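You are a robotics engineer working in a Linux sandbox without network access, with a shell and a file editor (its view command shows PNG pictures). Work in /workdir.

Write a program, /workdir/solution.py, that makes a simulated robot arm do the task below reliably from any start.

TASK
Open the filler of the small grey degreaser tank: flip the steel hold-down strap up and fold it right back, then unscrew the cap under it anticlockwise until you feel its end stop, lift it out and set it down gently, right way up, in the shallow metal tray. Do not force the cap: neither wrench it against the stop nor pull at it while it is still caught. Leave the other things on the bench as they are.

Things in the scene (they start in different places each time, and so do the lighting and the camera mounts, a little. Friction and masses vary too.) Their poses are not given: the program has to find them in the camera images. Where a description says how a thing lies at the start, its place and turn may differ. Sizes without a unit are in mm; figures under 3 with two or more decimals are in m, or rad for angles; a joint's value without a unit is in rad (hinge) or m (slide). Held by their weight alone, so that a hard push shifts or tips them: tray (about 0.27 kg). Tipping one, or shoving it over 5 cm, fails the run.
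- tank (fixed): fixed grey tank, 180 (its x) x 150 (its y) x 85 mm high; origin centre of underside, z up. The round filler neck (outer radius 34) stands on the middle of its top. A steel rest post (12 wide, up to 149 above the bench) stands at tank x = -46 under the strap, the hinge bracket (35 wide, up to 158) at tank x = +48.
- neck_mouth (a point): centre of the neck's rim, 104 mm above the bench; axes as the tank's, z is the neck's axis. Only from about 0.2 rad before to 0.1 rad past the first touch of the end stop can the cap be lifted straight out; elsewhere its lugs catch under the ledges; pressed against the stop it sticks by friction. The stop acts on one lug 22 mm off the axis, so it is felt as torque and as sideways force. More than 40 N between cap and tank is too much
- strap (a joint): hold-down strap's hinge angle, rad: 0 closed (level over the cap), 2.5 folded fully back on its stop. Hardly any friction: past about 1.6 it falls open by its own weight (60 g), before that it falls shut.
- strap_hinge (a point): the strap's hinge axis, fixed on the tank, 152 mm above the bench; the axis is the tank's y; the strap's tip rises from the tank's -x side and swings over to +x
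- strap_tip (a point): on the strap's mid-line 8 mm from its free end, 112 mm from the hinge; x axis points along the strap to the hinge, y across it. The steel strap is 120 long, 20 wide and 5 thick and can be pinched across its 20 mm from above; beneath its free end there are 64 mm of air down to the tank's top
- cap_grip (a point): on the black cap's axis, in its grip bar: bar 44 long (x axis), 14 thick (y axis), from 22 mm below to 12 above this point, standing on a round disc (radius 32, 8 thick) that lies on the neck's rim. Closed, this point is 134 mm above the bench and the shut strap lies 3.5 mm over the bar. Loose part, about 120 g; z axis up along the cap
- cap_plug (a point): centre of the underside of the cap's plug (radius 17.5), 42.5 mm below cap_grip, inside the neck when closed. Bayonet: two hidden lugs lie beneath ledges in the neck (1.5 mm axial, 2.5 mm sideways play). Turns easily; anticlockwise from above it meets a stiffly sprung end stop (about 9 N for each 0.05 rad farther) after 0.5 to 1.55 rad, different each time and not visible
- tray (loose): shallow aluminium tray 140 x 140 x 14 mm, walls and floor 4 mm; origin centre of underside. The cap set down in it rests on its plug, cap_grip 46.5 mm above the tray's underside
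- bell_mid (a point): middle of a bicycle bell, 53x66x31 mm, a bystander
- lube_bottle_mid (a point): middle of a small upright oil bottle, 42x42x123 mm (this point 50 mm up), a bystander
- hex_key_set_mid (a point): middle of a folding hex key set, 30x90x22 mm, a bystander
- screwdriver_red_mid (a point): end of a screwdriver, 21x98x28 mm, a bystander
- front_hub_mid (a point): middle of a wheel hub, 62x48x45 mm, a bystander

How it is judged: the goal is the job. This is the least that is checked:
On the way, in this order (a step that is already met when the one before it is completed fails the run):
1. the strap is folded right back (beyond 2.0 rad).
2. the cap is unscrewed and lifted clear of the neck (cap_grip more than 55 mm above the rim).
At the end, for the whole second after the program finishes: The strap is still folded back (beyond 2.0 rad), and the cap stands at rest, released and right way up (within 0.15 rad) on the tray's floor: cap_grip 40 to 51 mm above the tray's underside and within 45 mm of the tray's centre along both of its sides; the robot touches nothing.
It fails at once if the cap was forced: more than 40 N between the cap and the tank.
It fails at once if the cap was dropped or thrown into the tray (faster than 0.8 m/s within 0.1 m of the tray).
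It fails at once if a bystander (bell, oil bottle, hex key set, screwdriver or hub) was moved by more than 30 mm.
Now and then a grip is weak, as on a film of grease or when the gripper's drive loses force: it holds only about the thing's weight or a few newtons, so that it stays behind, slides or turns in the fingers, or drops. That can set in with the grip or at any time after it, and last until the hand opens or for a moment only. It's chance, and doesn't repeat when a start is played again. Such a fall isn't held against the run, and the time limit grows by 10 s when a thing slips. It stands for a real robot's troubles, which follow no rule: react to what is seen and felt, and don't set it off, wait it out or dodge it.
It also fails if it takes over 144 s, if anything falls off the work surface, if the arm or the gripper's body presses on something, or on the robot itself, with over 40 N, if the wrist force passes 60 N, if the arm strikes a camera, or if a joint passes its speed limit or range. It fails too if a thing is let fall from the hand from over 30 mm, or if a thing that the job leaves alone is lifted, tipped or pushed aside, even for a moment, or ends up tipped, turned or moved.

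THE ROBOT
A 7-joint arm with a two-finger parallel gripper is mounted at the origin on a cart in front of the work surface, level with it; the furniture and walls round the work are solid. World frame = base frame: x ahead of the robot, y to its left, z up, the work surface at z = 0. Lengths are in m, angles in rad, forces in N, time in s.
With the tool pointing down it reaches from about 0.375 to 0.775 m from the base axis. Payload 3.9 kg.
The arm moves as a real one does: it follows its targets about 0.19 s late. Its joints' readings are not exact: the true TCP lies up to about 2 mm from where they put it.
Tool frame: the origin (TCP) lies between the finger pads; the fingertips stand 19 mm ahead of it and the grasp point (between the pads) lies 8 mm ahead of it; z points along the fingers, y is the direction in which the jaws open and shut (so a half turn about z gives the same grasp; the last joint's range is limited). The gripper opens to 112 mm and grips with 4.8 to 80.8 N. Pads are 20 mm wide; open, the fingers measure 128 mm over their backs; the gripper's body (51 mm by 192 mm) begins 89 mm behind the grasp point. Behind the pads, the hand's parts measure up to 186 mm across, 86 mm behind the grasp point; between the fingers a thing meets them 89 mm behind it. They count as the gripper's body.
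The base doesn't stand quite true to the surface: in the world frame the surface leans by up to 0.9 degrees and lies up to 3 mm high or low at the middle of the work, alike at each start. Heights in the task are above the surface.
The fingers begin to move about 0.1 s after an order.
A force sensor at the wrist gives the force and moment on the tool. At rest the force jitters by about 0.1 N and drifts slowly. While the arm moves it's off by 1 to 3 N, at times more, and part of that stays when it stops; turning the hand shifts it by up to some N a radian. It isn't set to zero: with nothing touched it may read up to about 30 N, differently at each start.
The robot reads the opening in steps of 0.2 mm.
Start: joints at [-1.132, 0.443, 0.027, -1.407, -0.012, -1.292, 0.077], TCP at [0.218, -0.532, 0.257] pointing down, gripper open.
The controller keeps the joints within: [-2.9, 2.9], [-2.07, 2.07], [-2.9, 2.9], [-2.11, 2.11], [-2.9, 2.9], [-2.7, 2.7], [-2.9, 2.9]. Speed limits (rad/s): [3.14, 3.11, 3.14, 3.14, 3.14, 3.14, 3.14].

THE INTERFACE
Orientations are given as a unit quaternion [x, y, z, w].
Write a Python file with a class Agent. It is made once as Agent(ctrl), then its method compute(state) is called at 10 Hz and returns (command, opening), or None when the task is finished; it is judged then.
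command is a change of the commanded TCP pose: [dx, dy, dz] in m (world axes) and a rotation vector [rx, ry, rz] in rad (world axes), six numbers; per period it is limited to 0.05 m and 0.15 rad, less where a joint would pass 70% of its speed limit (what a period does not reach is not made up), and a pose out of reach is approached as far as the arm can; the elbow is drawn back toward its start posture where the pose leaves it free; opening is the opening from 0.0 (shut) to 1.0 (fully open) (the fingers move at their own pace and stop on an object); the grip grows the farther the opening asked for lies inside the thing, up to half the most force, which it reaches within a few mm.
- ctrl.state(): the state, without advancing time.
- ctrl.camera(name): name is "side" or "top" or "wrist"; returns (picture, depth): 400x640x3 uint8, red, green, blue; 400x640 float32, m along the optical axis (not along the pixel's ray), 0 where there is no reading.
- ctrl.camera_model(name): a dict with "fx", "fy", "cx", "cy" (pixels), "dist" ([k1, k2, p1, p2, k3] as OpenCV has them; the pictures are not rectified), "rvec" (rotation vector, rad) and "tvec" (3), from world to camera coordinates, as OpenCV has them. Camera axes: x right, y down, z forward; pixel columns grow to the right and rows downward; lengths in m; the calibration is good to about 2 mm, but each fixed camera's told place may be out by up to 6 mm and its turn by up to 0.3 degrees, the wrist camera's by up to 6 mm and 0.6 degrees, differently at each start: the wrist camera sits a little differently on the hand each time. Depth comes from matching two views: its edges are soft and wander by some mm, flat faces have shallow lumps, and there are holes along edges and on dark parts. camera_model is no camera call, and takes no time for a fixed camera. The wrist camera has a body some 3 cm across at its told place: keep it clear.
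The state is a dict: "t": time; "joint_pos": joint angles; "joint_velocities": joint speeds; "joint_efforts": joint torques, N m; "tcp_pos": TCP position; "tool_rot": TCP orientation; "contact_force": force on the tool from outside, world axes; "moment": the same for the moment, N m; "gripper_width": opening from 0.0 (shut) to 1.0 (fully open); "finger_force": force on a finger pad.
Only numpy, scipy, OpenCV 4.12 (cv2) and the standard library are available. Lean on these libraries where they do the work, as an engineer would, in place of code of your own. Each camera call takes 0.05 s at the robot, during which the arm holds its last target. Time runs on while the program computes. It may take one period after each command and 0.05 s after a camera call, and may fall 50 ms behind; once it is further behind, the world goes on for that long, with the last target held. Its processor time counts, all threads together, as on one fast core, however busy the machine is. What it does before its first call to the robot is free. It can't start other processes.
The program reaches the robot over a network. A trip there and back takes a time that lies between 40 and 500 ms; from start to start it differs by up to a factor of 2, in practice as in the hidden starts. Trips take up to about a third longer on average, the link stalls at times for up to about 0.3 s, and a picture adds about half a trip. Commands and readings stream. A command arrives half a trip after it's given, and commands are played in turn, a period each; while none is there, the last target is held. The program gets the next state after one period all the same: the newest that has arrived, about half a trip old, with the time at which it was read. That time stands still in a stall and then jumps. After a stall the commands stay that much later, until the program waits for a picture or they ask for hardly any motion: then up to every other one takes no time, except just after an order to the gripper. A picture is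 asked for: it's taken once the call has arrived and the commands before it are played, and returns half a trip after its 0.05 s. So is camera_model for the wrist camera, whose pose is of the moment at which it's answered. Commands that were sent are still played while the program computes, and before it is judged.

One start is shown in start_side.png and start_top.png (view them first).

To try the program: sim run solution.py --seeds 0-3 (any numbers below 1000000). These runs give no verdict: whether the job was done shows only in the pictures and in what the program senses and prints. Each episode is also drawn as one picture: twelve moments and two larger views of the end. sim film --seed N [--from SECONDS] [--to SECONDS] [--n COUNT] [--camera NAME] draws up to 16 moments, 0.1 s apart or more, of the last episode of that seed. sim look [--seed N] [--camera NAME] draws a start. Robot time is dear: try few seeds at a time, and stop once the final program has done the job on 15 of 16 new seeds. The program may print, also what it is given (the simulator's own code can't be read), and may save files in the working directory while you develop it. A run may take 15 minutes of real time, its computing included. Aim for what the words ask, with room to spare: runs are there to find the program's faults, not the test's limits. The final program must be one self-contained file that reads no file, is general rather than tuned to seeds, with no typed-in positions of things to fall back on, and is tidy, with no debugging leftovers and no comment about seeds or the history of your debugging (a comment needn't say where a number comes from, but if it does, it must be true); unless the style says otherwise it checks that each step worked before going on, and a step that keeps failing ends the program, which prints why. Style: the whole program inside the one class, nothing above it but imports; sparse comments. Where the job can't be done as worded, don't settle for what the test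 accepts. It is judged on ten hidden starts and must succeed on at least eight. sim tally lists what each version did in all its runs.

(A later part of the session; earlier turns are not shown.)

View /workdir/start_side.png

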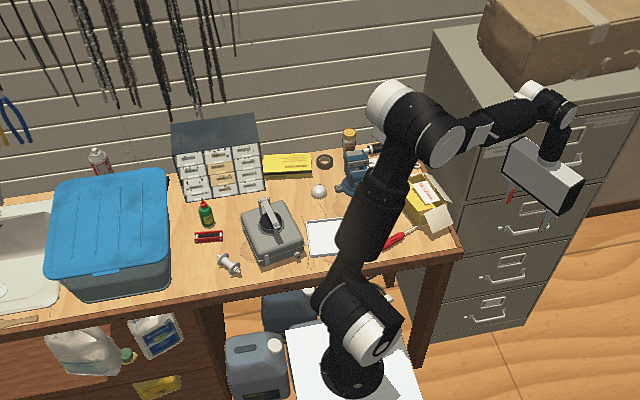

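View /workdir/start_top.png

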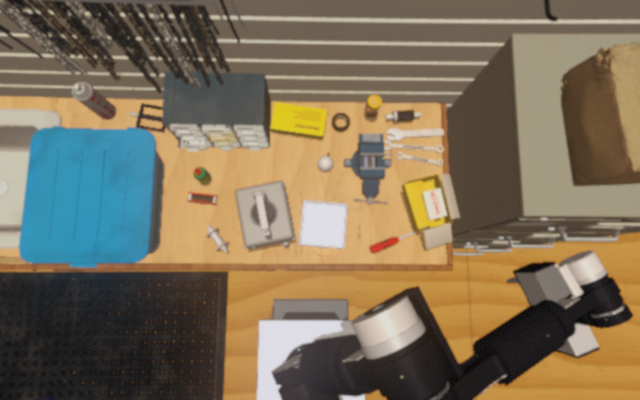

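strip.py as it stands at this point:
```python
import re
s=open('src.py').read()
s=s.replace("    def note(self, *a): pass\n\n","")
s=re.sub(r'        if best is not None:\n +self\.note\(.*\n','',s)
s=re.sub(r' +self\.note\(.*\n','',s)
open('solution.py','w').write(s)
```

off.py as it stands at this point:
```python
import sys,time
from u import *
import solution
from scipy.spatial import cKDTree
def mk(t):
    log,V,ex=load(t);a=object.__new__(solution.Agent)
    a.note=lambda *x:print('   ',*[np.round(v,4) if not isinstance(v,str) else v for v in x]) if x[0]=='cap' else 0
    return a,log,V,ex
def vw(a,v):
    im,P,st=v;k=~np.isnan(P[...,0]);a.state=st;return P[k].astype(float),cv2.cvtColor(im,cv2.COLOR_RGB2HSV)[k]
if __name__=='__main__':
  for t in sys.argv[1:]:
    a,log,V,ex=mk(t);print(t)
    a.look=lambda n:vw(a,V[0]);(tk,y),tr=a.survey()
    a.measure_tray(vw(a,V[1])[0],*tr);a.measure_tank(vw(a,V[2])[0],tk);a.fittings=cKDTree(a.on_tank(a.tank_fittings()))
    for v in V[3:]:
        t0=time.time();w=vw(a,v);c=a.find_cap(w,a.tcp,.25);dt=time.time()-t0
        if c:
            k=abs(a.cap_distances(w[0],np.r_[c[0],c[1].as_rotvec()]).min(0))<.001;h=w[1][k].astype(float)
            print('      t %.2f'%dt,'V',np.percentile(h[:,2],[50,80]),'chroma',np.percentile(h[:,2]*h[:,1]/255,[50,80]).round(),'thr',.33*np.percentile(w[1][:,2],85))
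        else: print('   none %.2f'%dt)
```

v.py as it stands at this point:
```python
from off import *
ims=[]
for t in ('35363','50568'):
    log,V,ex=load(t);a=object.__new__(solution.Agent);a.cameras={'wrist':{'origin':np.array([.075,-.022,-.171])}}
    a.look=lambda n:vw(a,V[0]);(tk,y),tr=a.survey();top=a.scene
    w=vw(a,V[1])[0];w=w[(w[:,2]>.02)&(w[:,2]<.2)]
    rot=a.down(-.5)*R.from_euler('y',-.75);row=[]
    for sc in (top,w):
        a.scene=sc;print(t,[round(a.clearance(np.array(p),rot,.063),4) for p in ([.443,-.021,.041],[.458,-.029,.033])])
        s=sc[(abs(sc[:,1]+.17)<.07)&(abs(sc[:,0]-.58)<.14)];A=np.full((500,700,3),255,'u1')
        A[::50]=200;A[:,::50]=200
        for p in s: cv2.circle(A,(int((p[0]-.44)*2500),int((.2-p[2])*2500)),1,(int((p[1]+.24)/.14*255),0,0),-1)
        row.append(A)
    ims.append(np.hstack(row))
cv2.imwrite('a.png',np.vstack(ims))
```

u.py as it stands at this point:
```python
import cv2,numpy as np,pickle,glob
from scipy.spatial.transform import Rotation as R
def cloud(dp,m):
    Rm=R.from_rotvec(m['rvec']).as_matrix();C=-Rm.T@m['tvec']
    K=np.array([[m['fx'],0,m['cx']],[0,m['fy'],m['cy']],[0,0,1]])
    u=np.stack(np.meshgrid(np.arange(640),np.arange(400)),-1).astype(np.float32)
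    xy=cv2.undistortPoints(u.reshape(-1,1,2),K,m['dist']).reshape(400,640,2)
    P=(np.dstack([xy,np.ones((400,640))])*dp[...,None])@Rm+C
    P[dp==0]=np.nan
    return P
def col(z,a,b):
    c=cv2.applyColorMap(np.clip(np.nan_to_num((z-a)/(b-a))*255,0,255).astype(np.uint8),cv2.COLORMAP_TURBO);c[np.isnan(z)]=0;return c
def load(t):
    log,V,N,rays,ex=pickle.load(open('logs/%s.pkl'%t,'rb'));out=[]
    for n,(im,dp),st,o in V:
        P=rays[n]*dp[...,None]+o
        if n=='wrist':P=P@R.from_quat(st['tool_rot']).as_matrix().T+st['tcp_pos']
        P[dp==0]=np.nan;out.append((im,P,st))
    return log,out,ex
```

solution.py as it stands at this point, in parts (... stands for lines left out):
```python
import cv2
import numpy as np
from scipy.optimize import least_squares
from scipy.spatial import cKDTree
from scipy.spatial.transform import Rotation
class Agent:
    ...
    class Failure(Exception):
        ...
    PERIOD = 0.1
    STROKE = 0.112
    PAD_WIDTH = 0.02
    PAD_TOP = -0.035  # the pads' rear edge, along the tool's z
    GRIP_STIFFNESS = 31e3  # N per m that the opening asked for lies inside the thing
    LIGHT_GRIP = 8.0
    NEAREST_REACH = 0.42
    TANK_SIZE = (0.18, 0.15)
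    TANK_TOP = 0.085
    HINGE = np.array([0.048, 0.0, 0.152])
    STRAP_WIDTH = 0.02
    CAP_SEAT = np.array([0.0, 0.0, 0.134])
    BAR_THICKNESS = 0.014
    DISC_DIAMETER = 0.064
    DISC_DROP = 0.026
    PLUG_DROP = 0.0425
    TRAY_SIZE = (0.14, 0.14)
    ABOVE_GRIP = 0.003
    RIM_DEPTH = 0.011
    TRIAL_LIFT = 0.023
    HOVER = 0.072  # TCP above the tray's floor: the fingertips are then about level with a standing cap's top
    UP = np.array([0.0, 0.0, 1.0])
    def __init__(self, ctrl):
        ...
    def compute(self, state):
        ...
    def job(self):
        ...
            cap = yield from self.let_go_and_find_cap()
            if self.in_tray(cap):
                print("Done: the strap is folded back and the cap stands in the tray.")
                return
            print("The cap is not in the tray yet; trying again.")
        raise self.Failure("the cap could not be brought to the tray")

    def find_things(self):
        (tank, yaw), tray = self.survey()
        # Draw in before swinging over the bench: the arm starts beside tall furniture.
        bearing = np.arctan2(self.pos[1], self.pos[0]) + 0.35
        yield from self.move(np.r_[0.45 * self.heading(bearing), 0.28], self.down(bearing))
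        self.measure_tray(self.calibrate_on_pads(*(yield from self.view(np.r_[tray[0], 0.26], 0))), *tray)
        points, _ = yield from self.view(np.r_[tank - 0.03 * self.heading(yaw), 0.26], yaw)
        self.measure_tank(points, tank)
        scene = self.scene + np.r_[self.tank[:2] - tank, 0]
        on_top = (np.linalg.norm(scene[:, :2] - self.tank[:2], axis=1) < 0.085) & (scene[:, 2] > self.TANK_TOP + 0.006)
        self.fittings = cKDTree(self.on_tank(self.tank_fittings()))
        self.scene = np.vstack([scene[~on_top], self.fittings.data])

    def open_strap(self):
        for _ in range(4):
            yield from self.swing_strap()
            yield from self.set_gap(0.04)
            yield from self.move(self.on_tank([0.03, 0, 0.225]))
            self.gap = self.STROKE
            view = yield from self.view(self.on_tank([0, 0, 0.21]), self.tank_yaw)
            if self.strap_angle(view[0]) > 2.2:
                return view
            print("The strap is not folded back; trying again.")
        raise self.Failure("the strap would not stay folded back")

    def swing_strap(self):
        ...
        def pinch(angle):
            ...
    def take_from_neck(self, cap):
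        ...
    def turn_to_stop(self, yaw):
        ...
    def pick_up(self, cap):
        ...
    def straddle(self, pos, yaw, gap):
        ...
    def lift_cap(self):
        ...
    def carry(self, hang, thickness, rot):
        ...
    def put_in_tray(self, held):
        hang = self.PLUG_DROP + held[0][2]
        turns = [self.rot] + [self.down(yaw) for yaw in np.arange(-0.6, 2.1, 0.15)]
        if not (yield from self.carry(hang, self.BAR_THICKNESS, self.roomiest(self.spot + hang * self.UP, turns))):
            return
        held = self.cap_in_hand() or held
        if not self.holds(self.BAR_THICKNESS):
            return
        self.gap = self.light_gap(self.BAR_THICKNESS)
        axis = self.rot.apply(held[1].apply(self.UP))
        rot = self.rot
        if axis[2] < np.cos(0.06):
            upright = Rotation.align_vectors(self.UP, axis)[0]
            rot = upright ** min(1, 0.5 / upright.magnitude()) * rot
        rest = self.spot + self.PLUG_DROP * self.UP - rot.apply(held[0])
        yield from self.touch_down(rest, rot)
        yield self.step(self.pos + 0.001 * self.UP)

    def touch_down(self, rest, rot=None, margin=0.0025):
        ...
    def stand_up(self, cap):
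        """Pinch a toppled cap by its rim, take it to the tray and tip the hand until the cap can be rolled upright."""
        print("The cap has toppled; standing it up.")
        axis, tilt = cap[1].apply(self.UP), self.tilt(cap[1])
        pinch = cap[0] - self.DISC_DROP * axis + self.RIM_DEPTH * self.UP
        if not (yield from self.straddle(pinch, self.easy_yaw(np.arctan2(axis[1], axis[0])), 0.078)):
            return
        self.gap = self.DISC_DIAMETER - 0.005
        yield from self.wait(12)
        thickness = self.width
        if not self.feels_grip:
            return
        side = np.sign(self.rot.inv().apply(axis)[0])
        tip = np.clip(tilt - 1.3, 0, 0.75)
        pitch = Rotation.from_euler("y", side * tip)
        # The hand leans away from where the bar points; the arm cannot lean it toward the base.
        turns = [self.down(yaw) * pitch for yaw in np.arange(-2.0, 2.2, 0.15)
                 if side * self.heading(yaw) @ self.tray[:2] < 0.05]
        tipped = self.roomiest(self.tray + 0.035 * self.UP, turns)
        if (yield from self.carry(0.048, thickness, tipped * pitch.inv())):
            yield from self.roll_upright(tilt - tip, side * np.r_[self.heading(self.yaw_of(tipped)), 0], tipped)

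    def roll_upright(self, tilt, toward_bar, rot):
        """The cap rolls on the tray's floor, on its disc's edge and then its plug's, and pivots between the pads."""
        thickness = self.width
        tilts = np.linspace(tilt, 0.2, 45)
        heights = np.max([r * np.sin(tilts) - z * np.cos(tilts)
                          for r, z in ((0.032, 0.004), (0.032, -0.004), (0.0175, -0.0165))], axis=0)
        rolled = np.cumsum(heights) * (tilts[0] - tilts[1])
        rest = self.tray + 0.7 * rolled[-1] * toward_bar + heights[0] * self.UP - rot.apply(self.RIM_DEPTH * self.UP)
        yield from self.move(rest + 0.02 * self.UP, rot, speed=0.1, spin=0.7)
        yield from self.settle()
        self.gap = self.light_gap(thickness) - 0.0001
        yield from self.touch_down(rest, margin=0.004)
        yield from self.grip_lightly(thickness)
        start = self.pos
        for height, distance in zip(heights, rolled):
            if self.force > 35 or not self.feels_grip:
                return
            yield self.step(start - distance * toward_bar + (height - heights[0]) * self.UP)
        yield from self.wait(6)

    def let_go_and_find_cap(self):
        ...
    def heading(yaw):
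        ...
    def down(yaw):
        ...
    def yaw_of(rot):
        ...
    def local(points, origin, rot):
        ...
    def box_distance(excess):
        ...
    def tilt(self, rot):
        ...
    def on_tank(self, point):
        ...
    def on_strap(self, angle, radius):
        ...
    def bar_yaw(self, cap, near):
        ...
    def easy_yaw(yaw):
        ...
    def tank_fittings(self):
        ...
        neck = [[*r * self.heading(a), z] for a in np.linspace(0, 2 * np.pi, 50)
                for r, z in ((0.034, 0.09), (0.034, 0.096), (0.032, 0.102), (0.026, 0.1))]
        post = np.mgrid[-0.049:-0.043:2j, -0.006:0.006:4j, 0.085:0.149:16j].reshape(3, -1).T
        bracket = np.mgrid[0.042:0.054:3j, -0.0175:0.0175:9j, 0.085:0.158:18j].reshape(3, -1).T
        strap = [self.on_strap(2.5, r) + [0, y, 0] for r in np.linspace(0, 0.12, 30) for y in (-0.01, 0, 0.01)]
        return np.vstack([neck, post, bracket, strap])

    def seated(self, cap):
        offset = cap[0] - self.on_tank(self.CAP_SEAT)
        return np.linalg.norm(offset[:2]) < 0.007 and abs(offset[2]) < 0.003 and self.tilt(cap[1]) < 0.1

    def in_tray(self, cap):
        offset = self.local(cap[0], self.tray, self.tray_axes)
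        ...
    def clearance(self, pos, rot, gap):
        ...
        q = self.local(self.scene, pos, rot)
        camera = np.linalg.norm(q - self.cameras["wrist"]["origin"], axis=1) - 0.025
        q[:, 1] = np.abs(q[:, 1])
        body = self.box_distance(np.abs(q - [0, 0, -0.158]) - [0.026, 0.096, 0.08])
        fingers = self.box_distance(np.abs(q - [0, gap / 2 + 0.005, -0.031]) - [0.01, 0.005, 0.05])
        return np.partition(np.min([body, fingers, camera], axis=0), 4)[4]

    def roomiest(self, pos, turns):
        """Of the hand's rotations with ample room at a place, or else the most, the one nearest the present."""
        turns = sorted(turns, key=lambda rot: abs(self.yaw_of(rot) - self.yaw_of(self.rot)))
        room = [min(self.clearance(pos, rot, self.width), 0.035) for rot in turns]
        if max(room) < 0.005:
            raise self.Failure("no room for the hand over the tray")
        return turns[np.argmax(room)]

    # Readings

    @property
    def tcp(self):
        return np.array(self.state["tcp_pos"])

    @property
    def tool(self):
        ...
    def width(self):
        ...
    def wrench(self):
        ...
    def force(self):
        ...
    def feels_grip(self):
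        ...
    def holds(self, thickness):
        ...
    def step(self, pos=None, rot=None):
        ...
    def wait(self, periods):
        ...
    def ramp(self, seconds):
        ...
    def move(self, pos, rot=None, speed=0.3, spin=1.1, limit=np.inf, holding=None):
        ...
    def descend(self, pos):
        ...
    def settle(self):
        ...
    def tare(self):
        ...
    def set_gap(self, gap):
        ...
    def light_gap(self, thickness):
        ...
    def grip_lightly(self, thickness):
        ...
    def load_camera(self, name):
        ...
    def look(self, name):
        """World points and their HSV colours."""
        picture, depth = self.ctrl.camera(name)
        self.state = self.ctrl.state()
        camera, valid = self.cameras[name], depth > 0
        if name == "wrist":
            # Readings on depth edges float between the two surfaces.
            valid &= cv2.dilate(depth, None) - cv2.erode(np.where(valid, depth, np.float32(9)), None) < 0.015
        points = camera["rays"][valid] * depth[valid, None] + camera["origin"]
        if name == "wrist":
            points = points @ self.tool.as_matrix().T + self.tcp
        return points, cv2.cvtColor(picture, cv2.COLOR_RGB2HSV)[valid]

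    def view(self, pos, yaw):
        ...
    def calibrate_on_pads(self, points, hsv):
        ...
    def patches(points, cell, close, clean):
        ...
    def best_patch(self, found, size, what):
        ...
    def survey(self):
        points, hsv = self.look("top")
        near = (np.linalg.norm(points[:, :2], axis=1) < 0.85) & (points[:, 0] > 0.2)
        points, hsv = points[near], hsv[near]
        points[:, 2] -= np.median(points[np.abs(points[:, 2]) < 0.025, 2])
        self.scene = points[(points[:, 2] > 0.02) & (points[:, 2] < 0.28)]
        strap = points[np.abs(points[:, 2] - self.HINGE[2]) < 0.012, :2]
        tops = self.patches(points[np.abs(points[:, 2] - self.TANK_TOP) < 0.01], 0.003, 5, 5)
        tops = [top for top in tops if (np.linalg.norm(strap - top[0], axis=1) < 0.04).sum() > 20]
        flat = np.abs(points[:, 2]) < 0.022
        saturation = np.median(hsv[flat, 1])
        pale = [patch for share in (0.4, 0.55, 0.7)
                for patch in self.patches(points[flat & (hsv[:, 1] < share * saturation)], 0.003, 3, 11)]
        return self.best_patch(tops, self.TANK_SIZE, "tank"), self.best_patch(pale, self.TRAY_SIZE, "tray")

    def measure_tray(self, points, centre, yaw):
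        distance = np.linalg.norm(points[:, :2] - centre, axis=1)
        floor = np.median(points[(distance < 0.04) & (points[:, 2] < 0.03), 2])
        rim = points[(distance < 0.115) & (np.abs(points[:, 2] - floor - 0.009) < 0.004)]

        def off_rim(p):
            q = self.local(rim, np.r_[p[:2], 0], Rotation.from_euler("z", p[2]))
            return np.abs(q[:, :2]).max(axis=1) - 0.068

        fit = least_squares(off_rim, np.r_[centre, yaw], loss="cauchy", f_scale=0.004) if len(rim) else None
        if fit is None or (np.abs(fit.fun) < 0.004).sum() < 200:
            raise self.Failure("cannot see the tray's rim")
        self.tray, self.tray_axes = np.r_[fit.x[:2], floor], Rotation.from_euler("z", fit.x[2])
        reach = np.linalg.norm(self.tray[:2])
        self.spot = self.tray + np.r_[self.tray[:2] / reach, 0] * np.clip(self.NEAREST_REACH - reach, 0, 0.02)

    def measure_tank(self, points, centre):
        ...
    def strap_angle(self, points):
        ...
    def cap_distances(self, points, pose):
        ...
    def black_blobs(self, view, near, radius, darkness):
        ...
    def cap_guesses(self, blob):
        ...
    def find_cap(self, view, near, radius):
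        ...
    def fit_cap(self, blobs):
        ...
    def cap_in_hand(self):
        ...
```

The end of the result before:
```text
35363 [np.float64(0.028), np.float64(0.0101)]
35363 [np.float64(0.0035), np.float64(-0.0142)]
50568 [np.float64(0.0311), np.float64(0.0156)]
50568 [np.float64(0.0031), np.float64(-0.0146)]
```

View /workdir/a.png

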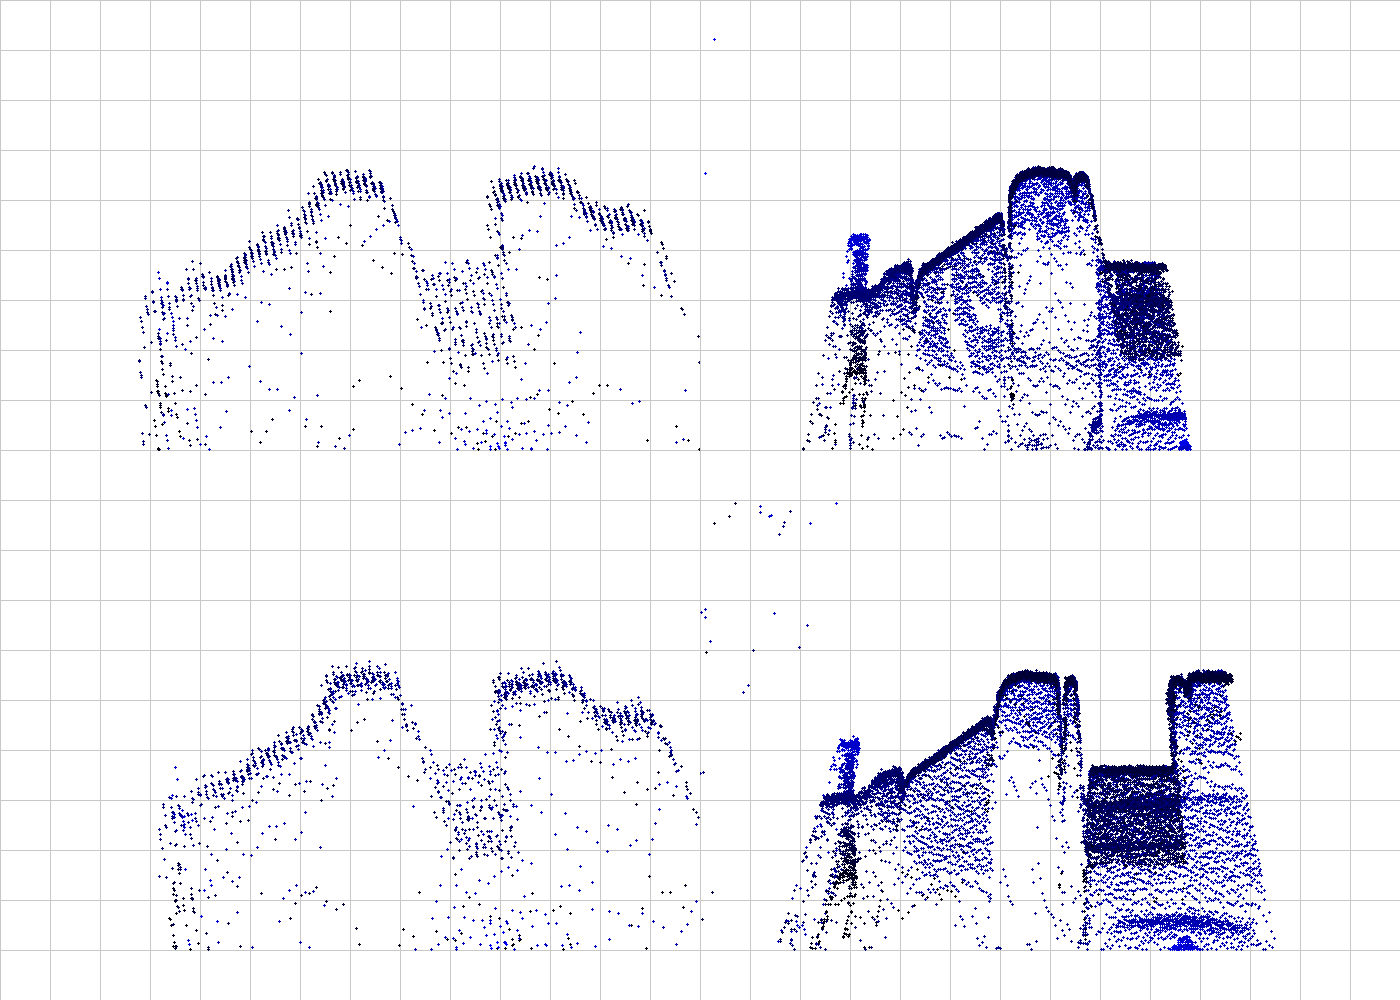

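```bash
cd /workdir; python3 - <<'E'
s=open('src.py').read()
def rep(a,b):
    global s
    assert s.count(a)==1,(a,s.count(a)); s=s.replace(a,b)
def between(a,b,new):
    global s
    i=s.index(a);j=s.index(b,i);s=s[:i]+new+s[j:]
between("    def find_things(","    def open_strap",
'''    def find_things(self):
        overhead, (tank, yaw), tray = self.survey()
        # Draw in before swinging over the bench: the arm starts beside tall furniture.
        bearing = np.arctan2(self.pos[1], self.pos[0]) + 0.35
        yield from self.move(np.r_[0.45 * self.heading(bearing), 0.28], self.down(bearing))
        round_tray = self.calibrate_on_pads(*(yield from self.view(np.r_[tray[0], 0.26], 0)))
        self.measure_tray(round_tray, *tray)
        round_tank, _ = yield from self.view(np.r_[tank - 0.03 * self.heading(yaw), 0.26], yaw)
        self.measure_tank(round_tank, tank)
        self.map_obstacles(overhead + np.r_[self.tank[:2] - tank, 0], np.vstack([round_tray, round_tank])[::4])
        self.spot = self.choose_spot()

''')
rep('''    def seated(''','''    def map_obstacles(self, overhead, close):
        """The close views add thin things that the top camera misses. The tank's fittings come from its drawing."""
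        scene = np.vstack([overhead[overhead[:, 2] < 0.28], close[close[:, 2] < 0.2]])
        on_top = (np.linalg.norm(scene[:, :2] - self.tank[:2], axis=1) < 0.085) & (scene[:, 2] > self.TANK_TOP + 0.006)
        self.fittings = cKDTree(self.on_tank(self.tank_fittings()))
        self.scene = np.vstack([scene[~on_top & (scene[:, 2] > 0.025)], self.fittings.data])

    def choose_spot(self):
        """A place near the tray's middle that is within easy reach and has nothing hanging over it."""
        offsets = np.mgrid[-0.02:0.02:5j, -0.02:0.02:5j, 0:1].reshape(3, -1).T
        spots = self.tray + self.tray_axes.apply(offsets)
        room = cKDTree(self.scene[self.scene[:, 2] < 0.15, :2]).query(spots[:, :2], k=10)[0][:, -1]
        cramped = np.maximum(0.065 - room, 0) + np.maximum(self.NEAREST_REACH - np.linalg.norm(spots, axis=1), 0)
        self.note("spot", room[12], offsets[np.argmin(3 * cramped + np.linalg.norm(offsets, axis=1))])
        return spots[np.argmin(3 * cramped + np.linalg.norm(offsets, axis=1))]

    def seated(''')
rep("The tank's fittings come from its drawing.","The tank's fittings are modelled.")
rep("        self.scene = points[(points[:, 2] > 0.02) & (points[:, 2] < 0.28)]\n","")
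rep("        return self.best_patch(tops, self.TANK_SIZE, \"tank\"),","        return points, self.best_patch(tops, self.TANK_SIZE, \"tank\"),")
between("        reach = np.linalg.norm(self.tray[:2])",'        self.note("tray rim"',"")
rep("def roomiest(self, pos, turns):","def roomiest(self, pos, turns, ample=0.03):")
rep("self.width), 0.035) for","self.width), ample) for")
rep("self.roomiest(self.tray + 0.035 * self.UP, turns)","self.roomiest(self.spot + 0.025 * self.UP, turns, ample=0.045)")
rep("rest = self.tray + 0.7 * rolled","rest = self.spot + 0.7 * rolled")
rep("side * self.heading(yaw) @ self.tray[:2]","side * self.heading(yaw) @ self.spot[:2]")
open('src.py','w').write(s)
E
python3 strip.py; cat > v.py <<'E'
from off import *
import os,src
for f in sorted(glob.glob('logs/*')):
    t=os.path.basename(f)[:5];log,V,ex=load(t);a=object.__new__(src.Agent);a.cameras={'wrist':{'origin':np.array([.075,-.022,-.171])}}
    a.note=lambda *x:print('  ',*[np.round(v,3) if not isinstance(v,str) else v for v in x],end='') if x[0] in('spot','room') else 0
    a.look=lambda n:vw(a,V[0]);o,(tk,y),tr=a.survey()
    def w(v):
        im,P,st=v;d=np.nan_to_num(np.linalg.norm(P-st['tcp_pos']-[0,0,.17],axis=2)).astype('f4');k=(d>0)&(cv2.dilate(d,None)-cv2.erode(np.where(d>0,d,np.float32(9)),None)<.015);return P[k].astype(float)
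    A,B=w(V[1]),w(V[2]);a.measure_tray(A,*tr);a.measure_tank(B,tk);a.map_obstacles(o+np.r_[a.tank[:2]-tk,0],np.vstack([A,B])[::4])
    print(t,a.tank[:2].round(3),round(a.tank_yaw,2),a.tray[:2].round(3),end='');a.spot=a.choose_spot();a.state=dict(gripper_width=.125);a.rot=a.down(1)
    a.roomiest(a.spot+.046*a.UP,[a.rot]+[a.down(y) for y in np.arange(-.6,2.1,.15)])
    a.state=dict(gripper_width=.57)
    for side in (1,-1):
        a.roomiest(a.spot+.025*a.UP,[a.down(y)*R.from_euler('y',side*.75) for y in np.arange(-2,2.2,.15) if side*a.heading(y)@a.spot[:2]<.05],.045)
    seat=a.on_tank(a.CAP_SEAT)+.003*a.UP
    print(' seat %.3f'%min(a.clearance(seat,a.down(a.tank_yaw+d),.036) for d in np.arange(0,1.8,.1)),end='')
    a.scene=a.scene[:-len(a.fittings.data)];print(' arc %.3f'%min(a.clearance(a.on_tank(a.on_strap(d,.107)+.005*a.UP),a.down(a.tank_yaw),.04) for d in np.arange(1.5,2.5,.1)))
E
python3 v.py
```

```text
05049 [0.495 0.125] 0.35 [ 0.415 -0.089]   spot 0.092 [0. 0. 0.]   room 0.025 0.03 0.6   room 0.003 0.03 -1.85   room -0.008 0.003 -1.85
Traceback (most recent call last):
  File "/workdir/v.py", line 14, in <module>
    a.roomiest(a.spot+.025*a.UP,[a.down(y)*R.from_euler('y',side*.75) for y in np.arange(-2,2.2,.15) if side*a.heading(y)@a.spot[:2]<.05],.045)
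    ~~~~~~~~~~^^^^^^^^^^^^^^^^^^^^^^^^^^^^^^^^^^^^^^^^^^^^^^^^^^^^^^^^^^^^^^^^^^^^^^^^^^^^^^^^^^^^^^^^^^^^^^^^^^^^^^^^^^^^^^^^^^^^^^^^^^^^^^^^^
  File "/workdir/src.py", line 411, in roomiest
    raise self.Failure("no room for the hand over the tray")
src.Agent.Failure: no room for the hand over the tray
```

```bash
cd /workdir; python3 - <<'E'
s=open('v.py').read()
i=s.index("        a.roomiest(a.spot+.025");j=s.index("    seat=")
s=s[:i]+"""        print(' |',end='')
        for tip in (.75,.6,.45):
            c=max((a.clearance(a.spot+.025*a.UP-side*.012*np.r_[a.heading(y),0],a.down(y)*R.from_euler('y',side*tip),.064),y) for y in np.arange(-2,2.2,.15) if side*a.heading(y)@a.spot[:2]<.05);print(' %.0f@%.1f'%(c[0]*1e3,c[1]),end='')
"""+s[j:]
open('v.py','w').write(s)
E
python3 v.py
```

```text
05049 [0.495 0.125] 0.35 [ 0.415 -0.089]   spot 0.092 [0. 0. 0.]   room 0.025 0.03 0.6 | 21@-1.9 38@-1.9 42@-1.7 | 9@-1.9 18@1.4 30@1.4 seat 0.012 arc 0.057
19795 [0.495 0.203] 0.21 [ 0.506 -0.021]   spot 0.104 [0. 0. 0.]   room 0.03 0.03 1.0 | 32@-1.6 50@-1.6 65@-1.6 | 33@0.4 36@0.2 40@0.4 seat 0.012 arc 0.053
23502 [0.511 0.193] -0.39 [ 0.432 -0.078]   spot 0.084 [0. 0. 0.]   room 0.025 0.03 1.5 | 61@-1.9 65@-1.7 63@-1.7 | 20@0.7 43@1.4 63@1.4 seat 0.012 arc 0.039
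29477 [0.534 0.119] -0.22 [ 0.396 -0.156]   spot 0.101 [0. 0. 0.]   room 0.03 0.03 1.0 | 25@1.6 38@1.4 43@1.1 | 19@-1.9 34@-1.9 43@-1.9 seat 0.012 arc 0.026
32205 [0.485 0.179] 0.22 [ 0.442 -0.061]   spot 0.086 [0. 0. 0.]   room 0.025 0.03 1.35 | 41@-1.7 59@-1.7 74@-1.7 | 26@0.5 29@0.8 45@1.1 seat 0.012 arc 0.059
35363 [0.417 0.249] 0.06 [0.472 0.011]   spot 0.138 [0. 0. 0.]   room 0.03 0.03 1.0 | 42@-1.7 66@-1.6 90@-1.6 | 50@0.2 56@0.2 56@1.0 seat 0.012 arc 0.121
35411 [0.474 0.133] -0.11 [ 0.434 -0.165]   spot 0.063 [0. 0. 0.]   room 0.03 0.03 1.0 | 15@1.6 22@1.4 28@1.1 | 6@-2.0 22@-1.7 28@-2.0 seat 0.012 arc 0.074
50568 [0.517 0.158] -0.34 [ 0.501 -0.051]   spot 0.075 [0. 0. 0.]   room 0.016 0.03 1.2 | 6@-2.0 31@-2.0 53@-1.9 | 1@0.8 18@0.8 30@1.4 seat 0.012 arc 0.033
64028 [0.457 0.174] -0.18 [ 0.465 -0.047]   spot 0.089 [0. 0. 0.]   room 0.03 0.03 1.0 | 16@-2.0 44@-1.9 64@-1.7 | 18@0.2 23@0.8 35@0.8 seat 0.012 arc 0.087
69092 [0.459 0.239] -0.34 [ 0.419 -0.074]   spot 0.098 [0. 0. 0.]   room 0.025 0.03 1.5 | 79@-1.7 71@-1.7 60@-1.7 | 41@1.4 62@1.4 61@1.4 seat 0.012 arc 0.083
83262 [0.478 0.19 ] -0.39 [ 0.476 -0.073]   spot 0.056 [-0.01  0.    0.  ]   room 0.021 0.03 1.35 | 33@-2.0 49@-2.0 59@-1.7 | 20@0.8 36@0.8 45@1.4 seat 0.012 arc 0.069
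92951 [0.443 0.157] -0.29 [ 0.473 -0.059]   spot 0.067 [0. 0. 0.]   room 0.024 0.03 1.35 | 1@-1.9 24@-2.0 51@-1.9 | 8@0.4 20@1.0 30@1.0 seat 0.012 arc 0.103
```

```bash
cd /workdir; python3 - <<'E'
s=open('src.py').read()
def rep(a,b):
    global s
    assert s.count(a)==1,(a,s.count(a)); s=s.replace(a,b)
def between(a,b,new):
    global s
    i=s.index(a);j=s.index(b,i);s=s[:i]+new+s[j:]
between("    def roomiest(","    # Readings",
'''    def roomiest(self, poses, least):
        """The hand's rotation in the pose with ample or else the most room; None if none has the least wanted."""
        poses = sorted(poses, key=lambda pose: abs(self.yaw_of(pose[1]) - self.yaw_of(self.rot)))
        room = [min(self.clearance(*pose, self.width), 0.03) for pose in poses]
        self.note("room", room[0], max(room), self.yaw_of(poses[np.argmax(room)][1]))
        return poses[np.argmax(room)][1] if max(room) >= least else None

''')
rep('''        if not (yield from self.carry(hang, self.BAR_THICKNESS, self.roomiest(self.spot + hang * self.UP, turns))):
''','''        rot = self.roomiest([(self.spot + hang * self.UP, turn) for turn in turns], 0.005)
        if rot is None:
            raise self.Failure("no room for the hand over the tray")
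        if not (yield from self.carry(hang, self.BAR_THICKNESS, rot)):
''')
rep('''        axis = self.rot.apply(held[1].apply(self.UP))
        rot = self.rot
''','''        axis = rot.apply(held[1].apply(self.UP))
''')
between("        tip = np.clip(tilt - 1.3","    def roll_upright",
'''        # The hand leans away from where the bar points; the arm cannot lean it toward the base.
        yaws = [yaw for yaw in np.arange(-2.0, 2.2, 0.15) if side * self.heading(yaw) @ self.spot[:2] < 0.05]
        for tip in np.clip(tilt - 1.3, 0, [0.75, 0.6, 0.45]):
            pitch = Rotation.from_euler("y", side * tip)
            ends = [self.spot + np.r_[-0.018 * side * self.heading(yaw), 0.026] for yaw in yaws]
            tipped = self.roomiest([(end, self.down(yaw) * pitch) for end, yaw in zip(ends, yaws)], 0.016)
            if tipped is not None:
                break
        else:
            raise self.Failure("no room to stand the cap up in the tray")
        if (yield from self.carry(0.048, thickness, tipped * pitch.inv())):
            yield from self.roll_upright(tilt - tip, side * np.r_[self.heading(self.yaw_of(tipped)), 0], tipped)

''')
open('src.py','w').write(s)
E
python3 strip.py; awk 'length>120' solution.py; . ./inj.sh; inj 12 "dict(edge=0.073,x=-0.02)" | sed 's/np.float64//g';  inj 10 "dict(edge=0.073,x=0.01)" | sed 's/np.float64//g'
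```

```text
seed 12: ran (103.21 s, 2.44 s of it while the program computed)
  peaks (forces smoothed over 0.04 s; joint_speed as a share of its limit): {'wrist_N': 23.27, 'joint_speed': 0.26}
  printed:
    10.5 spot 0.1226 [0. 0. 0.]
    15.1 arc 0.02 8.0601
    21.4 release
    25.5 strap angle 2.4206
    25.5 cap ((1.0), [-0.002, -0.0005, 0.1343], (0.014))
    31.2 turn
    47.2 stop 1.5117 1.3965 0.1902 4.9617 0.0152 [ 1.9626 -5.9246  2.9322 -1.4176 -0.5952 -0.8585]
    52.0 lift 0.014 9.1638
    56.1 cap ((0.99), [-0.0011, -0.0012, 0.1577], (0.006))
    56.1 held [-1.2306 -0.9699  2.4517] 9.164
    56.1 room 0.03 0.03 0.945
    INJECT edge
    62.7 cap ((0.99), [-0.0318, -0.1212, 0.0438], (0.694)) ((1.0), [-0.0319, -0.1211, 0.0437], (0.7))
    66.6 cap ((0.99), [-0.0317, -0.1212, 0.0436], (0.7)) ((1.0), [-0.0316, -0.1212, 0.0435], (0.697))
    The cap is not in the tray yet; trying again.
    The cap has toppled; standing it up.
    76.3 rim 0.063 40.4002
    76.3 room 0.03 0.03 1.0
    76.3 carry
    82.7 set down [ 0.4311 -0.0232  0.0405]
    88.6 touch [ 0.0002 -0.0003 -0.0004] [-0.3757  1.6277  3.6625  0.1494  0.0677 -0.0136]
    91.3 roll 12.1805
    101.6 cap ((0.99), [-0.0319, -0.1964, 0.0471], (0.004))
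    Done: the strap is folded back and the cap stands in the tray.
    tag 79714
seed 12 drawn, picture: /workdir/pics/film_20_12.png
1 run
seed 10: ran (68.86 s, 1.63 s of it while the program computed)
  peaks (forces smoothed over 0.04 s; joint_speed as a share of its limit): {'wrist_N': 18.6, 'joint_speed': 0.29}
  printed:
    9.4 spot 0.0668 [0. 0. 0.]
    13.5 arc 0.02 7.6563
    19.8 release
    23.6 strap angle 2.4201
    23.6 cap ((0.99), [-0.0023, 0.0002, 0.1341], (0.006))
    28.5 turn
    37.3 stop 1.0967 0.9713 0.1135 8.4705 0.0152 [ 0.1014 -9.1512  6.6695 -2.2558 -0.4371  0.3833]
    41.3 lift 0.014 12.0794
    45.1 cap ((0.99), [-0.0015, -0.0025, 0.1567], (0.001))
    45.1 held [-2.8077 -0.0375  3.4203] 9.0008
    45.1 room 0.0213 0.03 1.35
    INJECT edge
    50.8 cap
    54.5 cap ((0.74), [0.1754, -0.2462, 0.0817], (1.571))
    59.0 cap
    63.2 cap
    66.5 cap
    Giving up: cannot find the cap
    tag 92951
seed 10 drawn, picture: /workdir/pics/film_21_10.png
1 run
```

```bash
cd /workdir; python3 - <<'E'
from u import *
log,V,ex=load('92951');ims=[v[0][...,::-1] for v in V[-6:]]
cv2.imwrite('a.png',np.vstack([np.hstack(ims[:3]),np.hstack(ims[3:])]))
E
```

View /workdir/a.png

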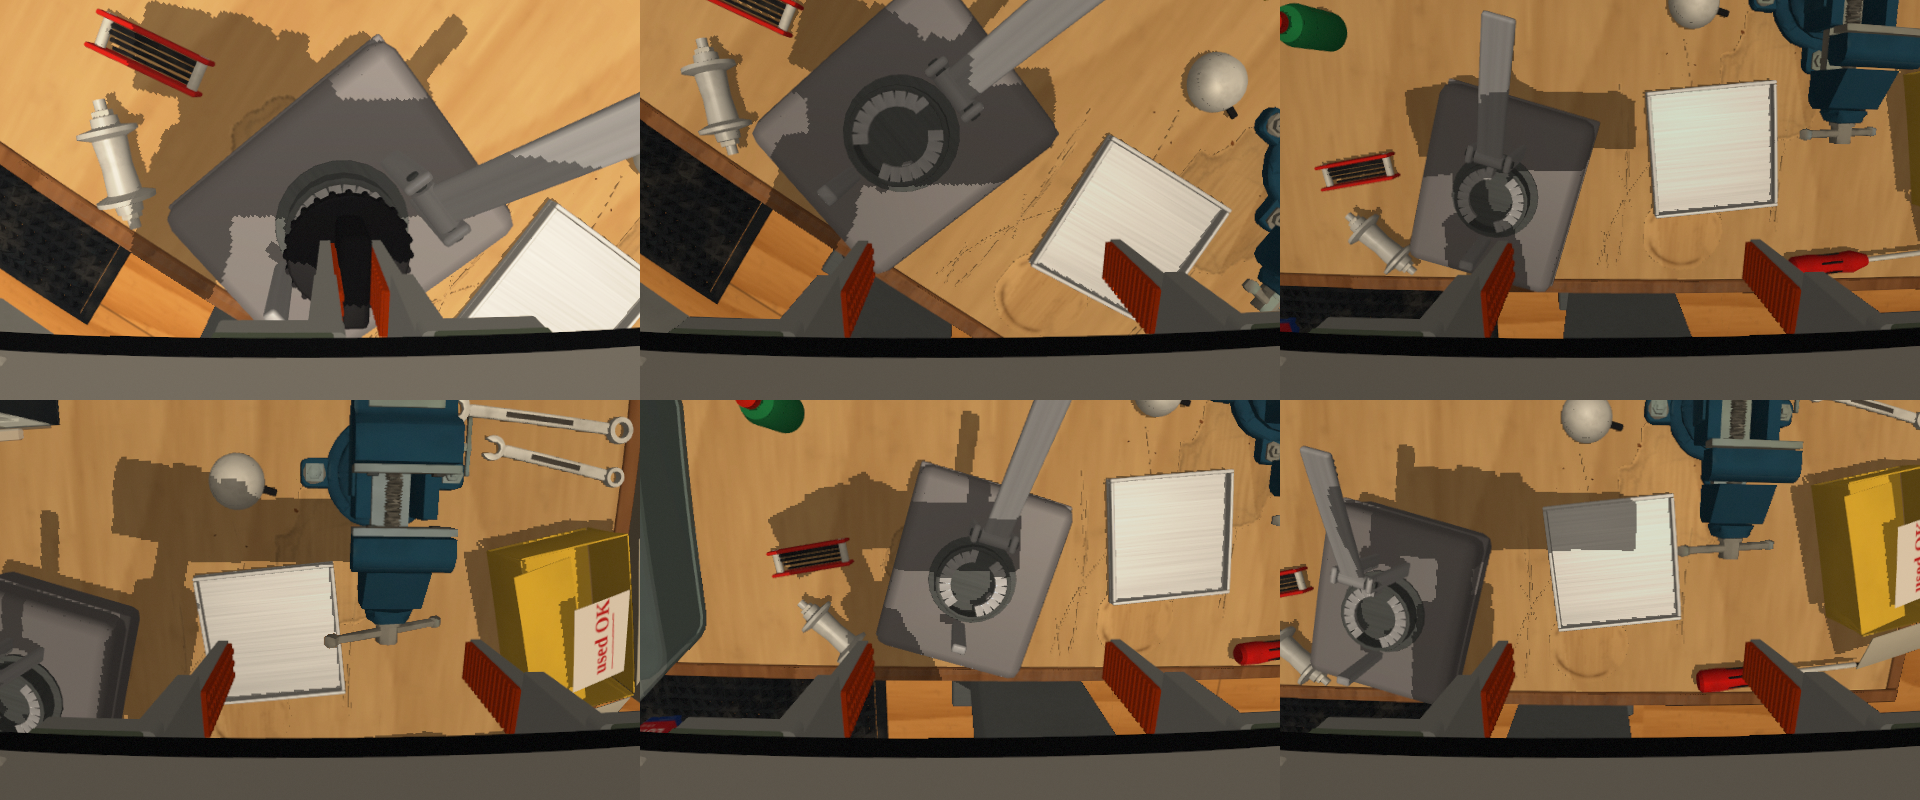

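```bash
cd /workdir; sim film --seed 10 --from 47 --to 50 --n 9 --camera side; cp $(ls -t pics/part*_10.png | head -1) a.png; python3 -m pyflakes solution.py 2>/dev/null; grep -n "note\|seed" solution.py; sim run solution.py --seeds 100-103
```

View /workdir/a.png

```text
picture: /workdir/pics/part_4_10.png
seed 100: ran (64.2 s, 0.32 s of it while the program computed)
  peaks (forces smoothed over 0.04 s; joint_speed as a share of its limit): {'wrist_N': 11.6, 'joint_speed': 0.3}
  printed:
    Done: the strap is folded back and the cap stands in the tray.
seed 101: ran (64.02 s, 0.35 s of it while the program computed)
  peaks (forces smoothed over 0.04 s; joint_speed as a share of its limit): {'wrist_N': 13.04, 'joint_speed': 0.23}
  printed:
    Done: the strap is folded back and the cap stands in the tray.
seed 102: ran (66.24 s, 0.24 s of it while the program computed)
  peaks (forces smoothed over 0.04 s; joint_speed as a share of its limit): {'wrist_N': 13.88, 'joint_speed': 0.22}
  printed:
    Done: the strap is folded back and the cap stands in the tray.
seed 103: ran (63.54 s, 0.41 s of it while the program computed)
  peaks (forces smoothed over 0.04 s; joint_speed as a share of its limit): {'wrist_N': 12.53, 'joint_speed': 0.22}
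  printed:
    Done: the strap is folded back and the cap stands in the tray.
seed 100 drawn, picture: /workdir/pics/film_25_100.png
seed 101 drawn, picture: /workdir/pics/film_25_101.png
seed 102 drawn, picture: /workdir/pics/film_25_102.png
seed 103 drawn, picture: /workdir/pics/film_25_103.png
4 run
```

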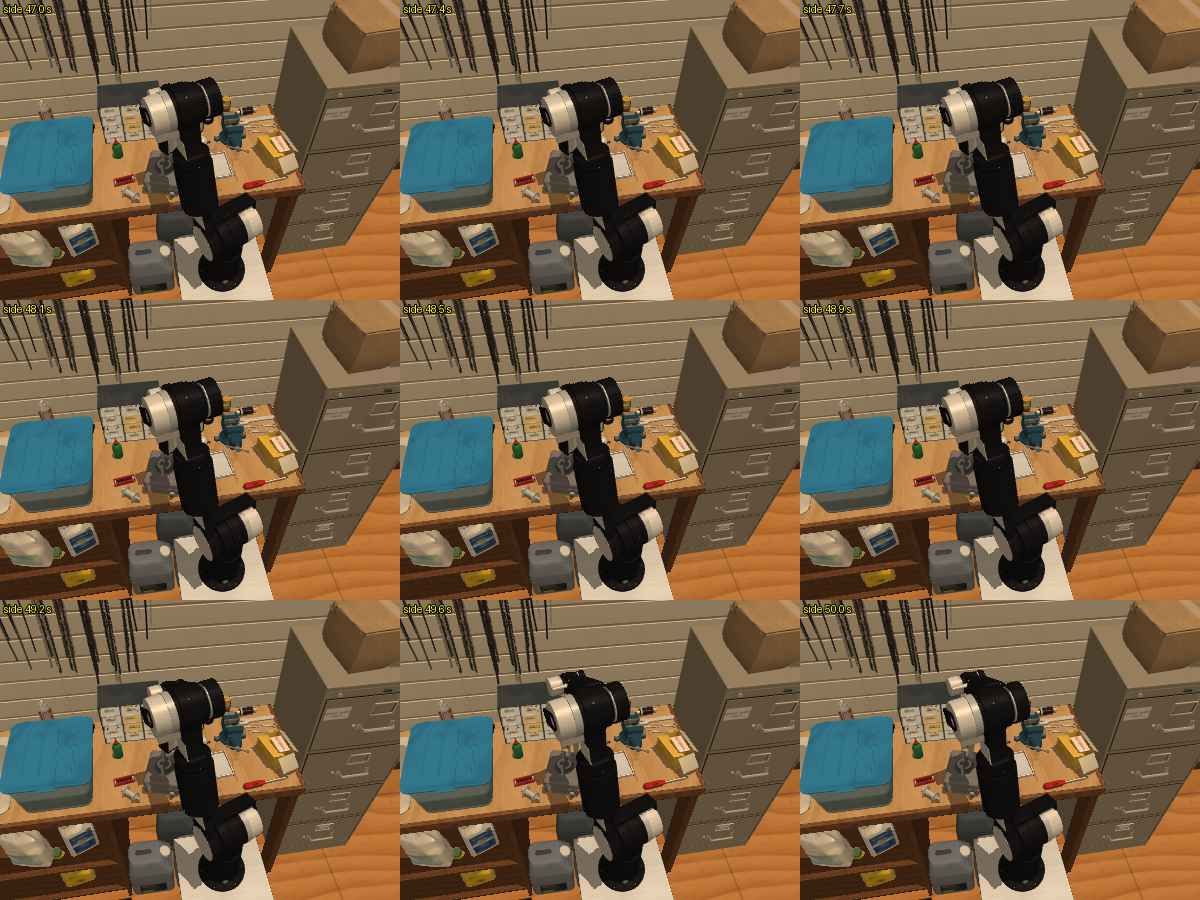

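```bash
cd /workdir; sim run solution.py --seeds 104-109 | grep -v drawn
```

```text
seed 104: ran (57.69 s, 0.21 s of it while the program computed)
  peaks (forces smoothed over 0.04 s; joint_speed as a share of its limit): {'wrist_N': 18.15, 'joint_speed': 0.29}
  printed:
    Done: the strap is folded back and the cap stands in the tray.
seed 105: ran (64.64 s, 0.55 s of it while the program computed)
  peaks (forces smoothed over 0.04 s; joint_speed as a share of its limit): {'wrist_N': 11.96, 'joint_speed': 0.2}
  printed:
    Done: the strap is folded back and the cap stands in the tray.
seed 106: ran (67.23 s, 0.22 s of it while the program computed)
  peaks (forces smoothed over 0.04 s; joint_speed as a share of its limit): {'wrist_N': 16.9, 'joint_speed': 0.19}
  printed:
    Done: the strap is folded back and the cap stands in the tray.
seed 107: ran (63.51 s, 0.5 s of it while the program computed)
  peaks (forces smoothed over 0.04 s; joint_speed as a share of its limit): {'wrist_N': 15.58, 'joint_speed': 0.2}
  printed:
    Done: the strap is folded back and the cap stands in the tray.
seed 108: ran (59.88 s, 0.42 s of it while the program computed)
  peaks (forces smoothed over 0.04 s; joint_speed as a share of its limit): {'wrist_N': 14.2, 'joint_speed': 0.24}
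  printed:
    Done: the strap is folded back and the cap stands in the tray.
seed 109: ran (64.66 s, 0.51 s of it while the program computed)
  peaks (forces smoothed over 0.04 s; joint_speed as a share of its limit): {'wrist_N': 13.53, 'joint_speed': 0.22}
  printed:
    Done: the strap is folded back and the cap stands in the tray.
6 run
```

```bash
cd /workdir; sim run solution.py --seeds 110-115 | grep -v drawn; python3 - <<'E'
import cv2,glob,numpy as np
a=[]
for s in range(100,116):
    f=glob.glob(f'pics/film_*_{s}.png')[0];x=cv2.imread(f)[675:]
    x=np.hstack([cv2.resize(x[:,:600],(280,210),interpolation=cv2.INTER_AREA),x[90:300,720:1040]]);cv2.putText(x,str(s),(285,200),0,.6,(255,255,255),2);a.append(x)
a+= [a[0]*0]*2
cv2.imwrite('a.png',np.vstack([np.hstack(a[i:i+3]) for i in range(0,18,3)]))
E
sim tally | tail -8
```

View /workdir/a.png

```text
seed 110: ran (63.98 s, 0.43 s of it while the program computed)
  peaks (forces smoothed over 0.04 s; joint_speed as a share of its limit): {'wrist_N': 14.1, 'joint_speed': 0.21}
  printed:
    Done: the strap is folded back and the cap stands in the tray.
seed 111: ran (62.93 s, 0.45 s of it while the program computed)
  peaks (forces smoothed over 0.04 s; joint_speed as a share of its limit): {'wrist_N': 12.4, 'joint_speed': 0.26}
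  printed:
    Done: the strap is folded back and the cap stands in the tray.
seed 112: ran (68.65 s, 0.58 s of it while the program computed)
  peaks (forces smoothed over 0.04 s; joint_speed as a share of its limit): {'wrist_N': 15.83, 'joint_speed': 0.26}
  printed:
    Done: the strap is folded back and the cap stands in the tray.
seed 113: ran (63.15 s, 0.57 s of it while the program computed)
  peaks (forces smoothed over 0.04 s; joint_speed as a share of its limit): {'wrist_N': 13.14, 'joint_speed': 0.23}
  printed:
    Done: the strap is folded back and the cap stands in the tray.
seed 114: ran (65.33 s, 0.2 s of it while the program computed)
  peaks (forces smoothed over 0.04 s; joint_speed as a share of its limit): {'wrist_N': 14.53, 'joint_speed': 0.23}
  printed:
    Done: the strap is folded back and the cap stands in the tray.
seed 115: ran (63.79 s, 0.41 s of it while the program computed)
  peaks (forces smoothed over 0.04 s; joint_speed as a share of its limit): {'wrist_N': 14.32, 'joint_speed': 0.24}
  printed:
    Done: the strap is folded back and the cap stands in the tray.
6 run
version 10, dev.py: 1 runs, on seeds 8; peak wrist force 14 N, highest fall 12 mm, largest shift of a thing to be left alone 0 mm
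version 11, dev.py: 1 runs, on seeds 9; peak wrist force 25 N, highest fall 38 mm, largest shift of a thing to be left alone 0 mm
version 12, dev.py: 1 runs, on seeds 10; peak wrist force 18 N, highest fall 0 mm, largest shift of a thing to be left alone 0 mm
version 13, dev.py: 1 runs, on seeds 11; peak wrist force 27 N, highest fall 20 mm, largest shift of a thing to be left alone 0 mm
version 14, dev.py: 2 runs, on seeds 11-12; peak wrist force 40 N, highest fall 34 mm, largest shift of a thing to be left alone 0 mm
version 15, dev.py: 1 runs, on seeds 12; peak wrist force 23 N, highest fall 50 mm, largest shift of a thing to be left alone 0 mm
version 16, dev.py: 1 runs, on seeds 10; peak wrist force 19 N, highest fall 784 mm, largest shift of a thing to be left alone 0 mm
version 17, solution.py as it stands: 16 runs, on seeds 100-115; peak wrist force 18 N, highest fall 0 mm, largest shift of a thing to be left alone 0 mm
```

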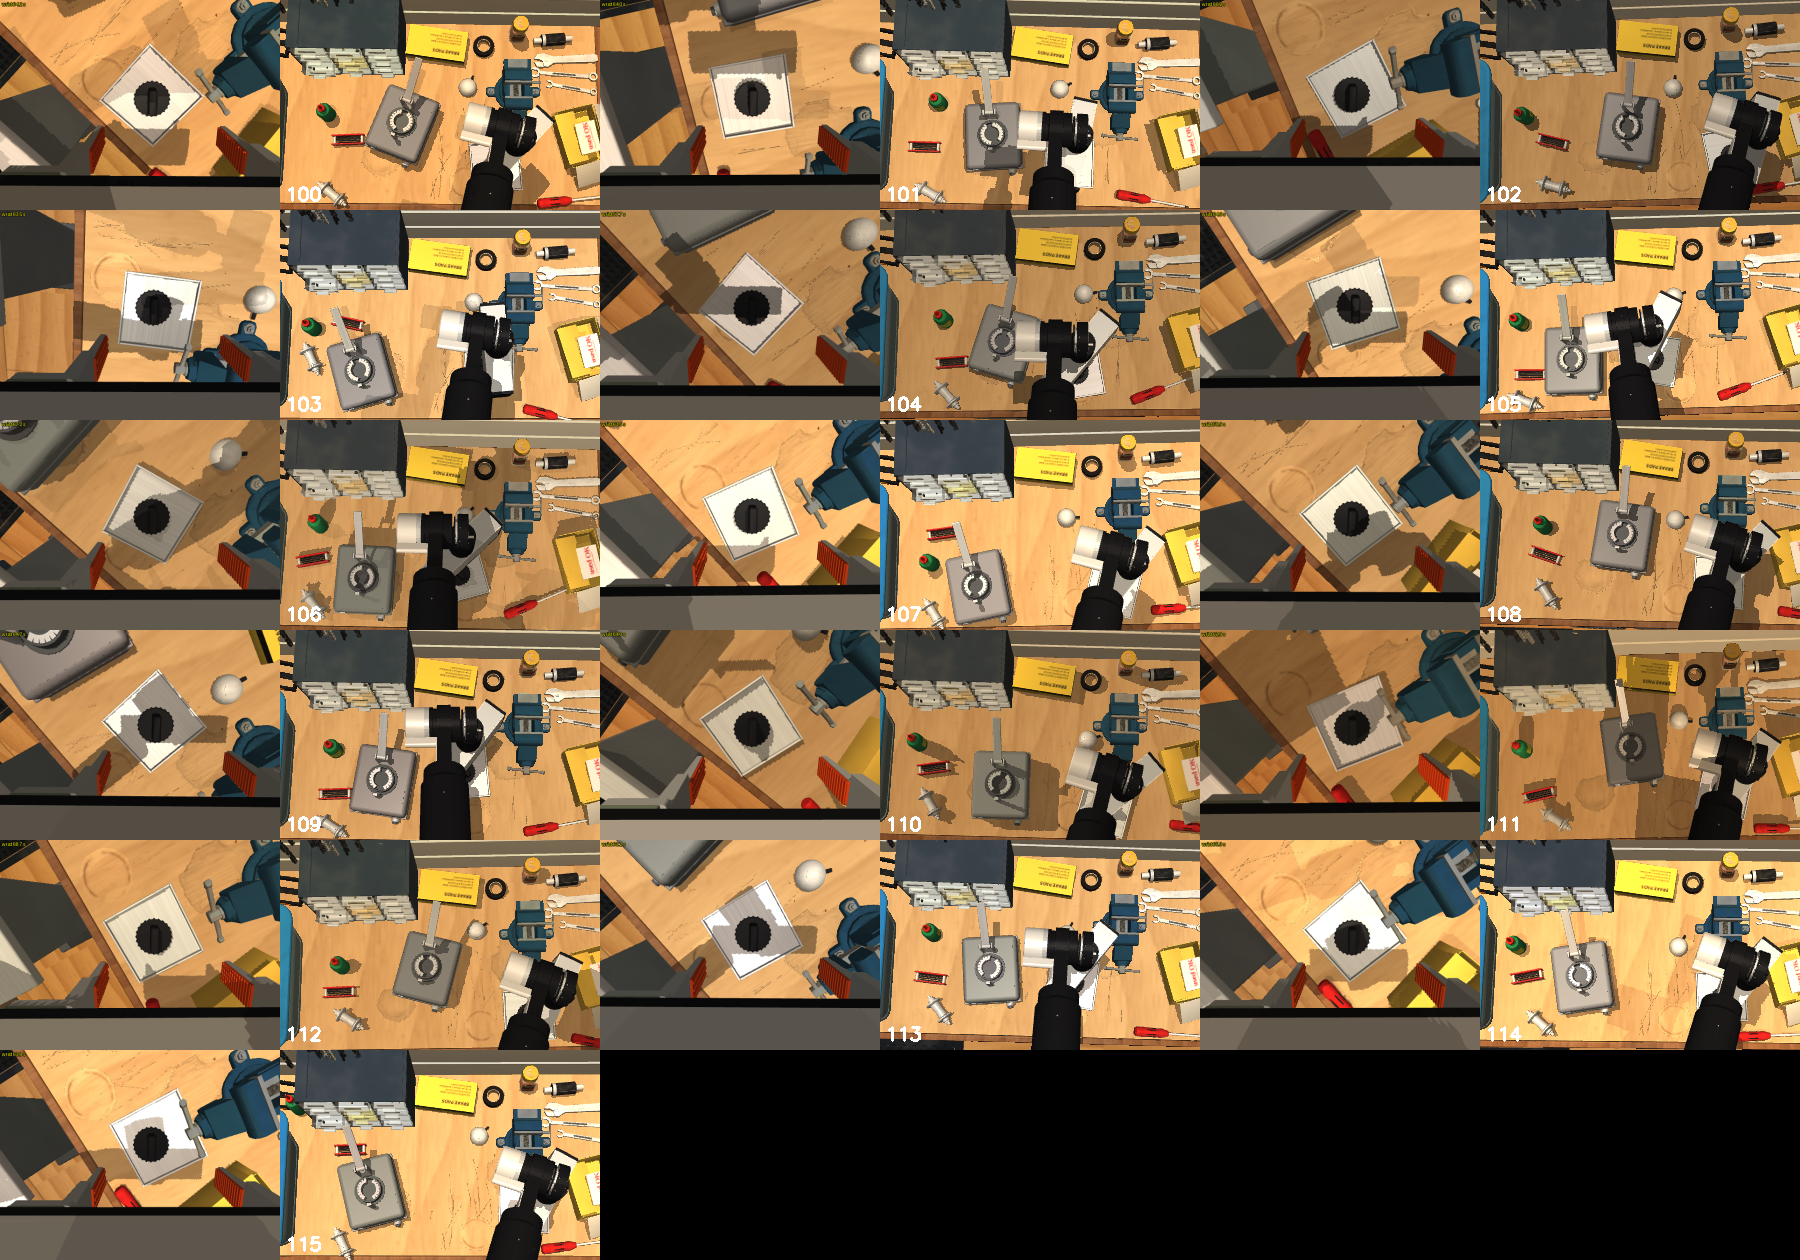

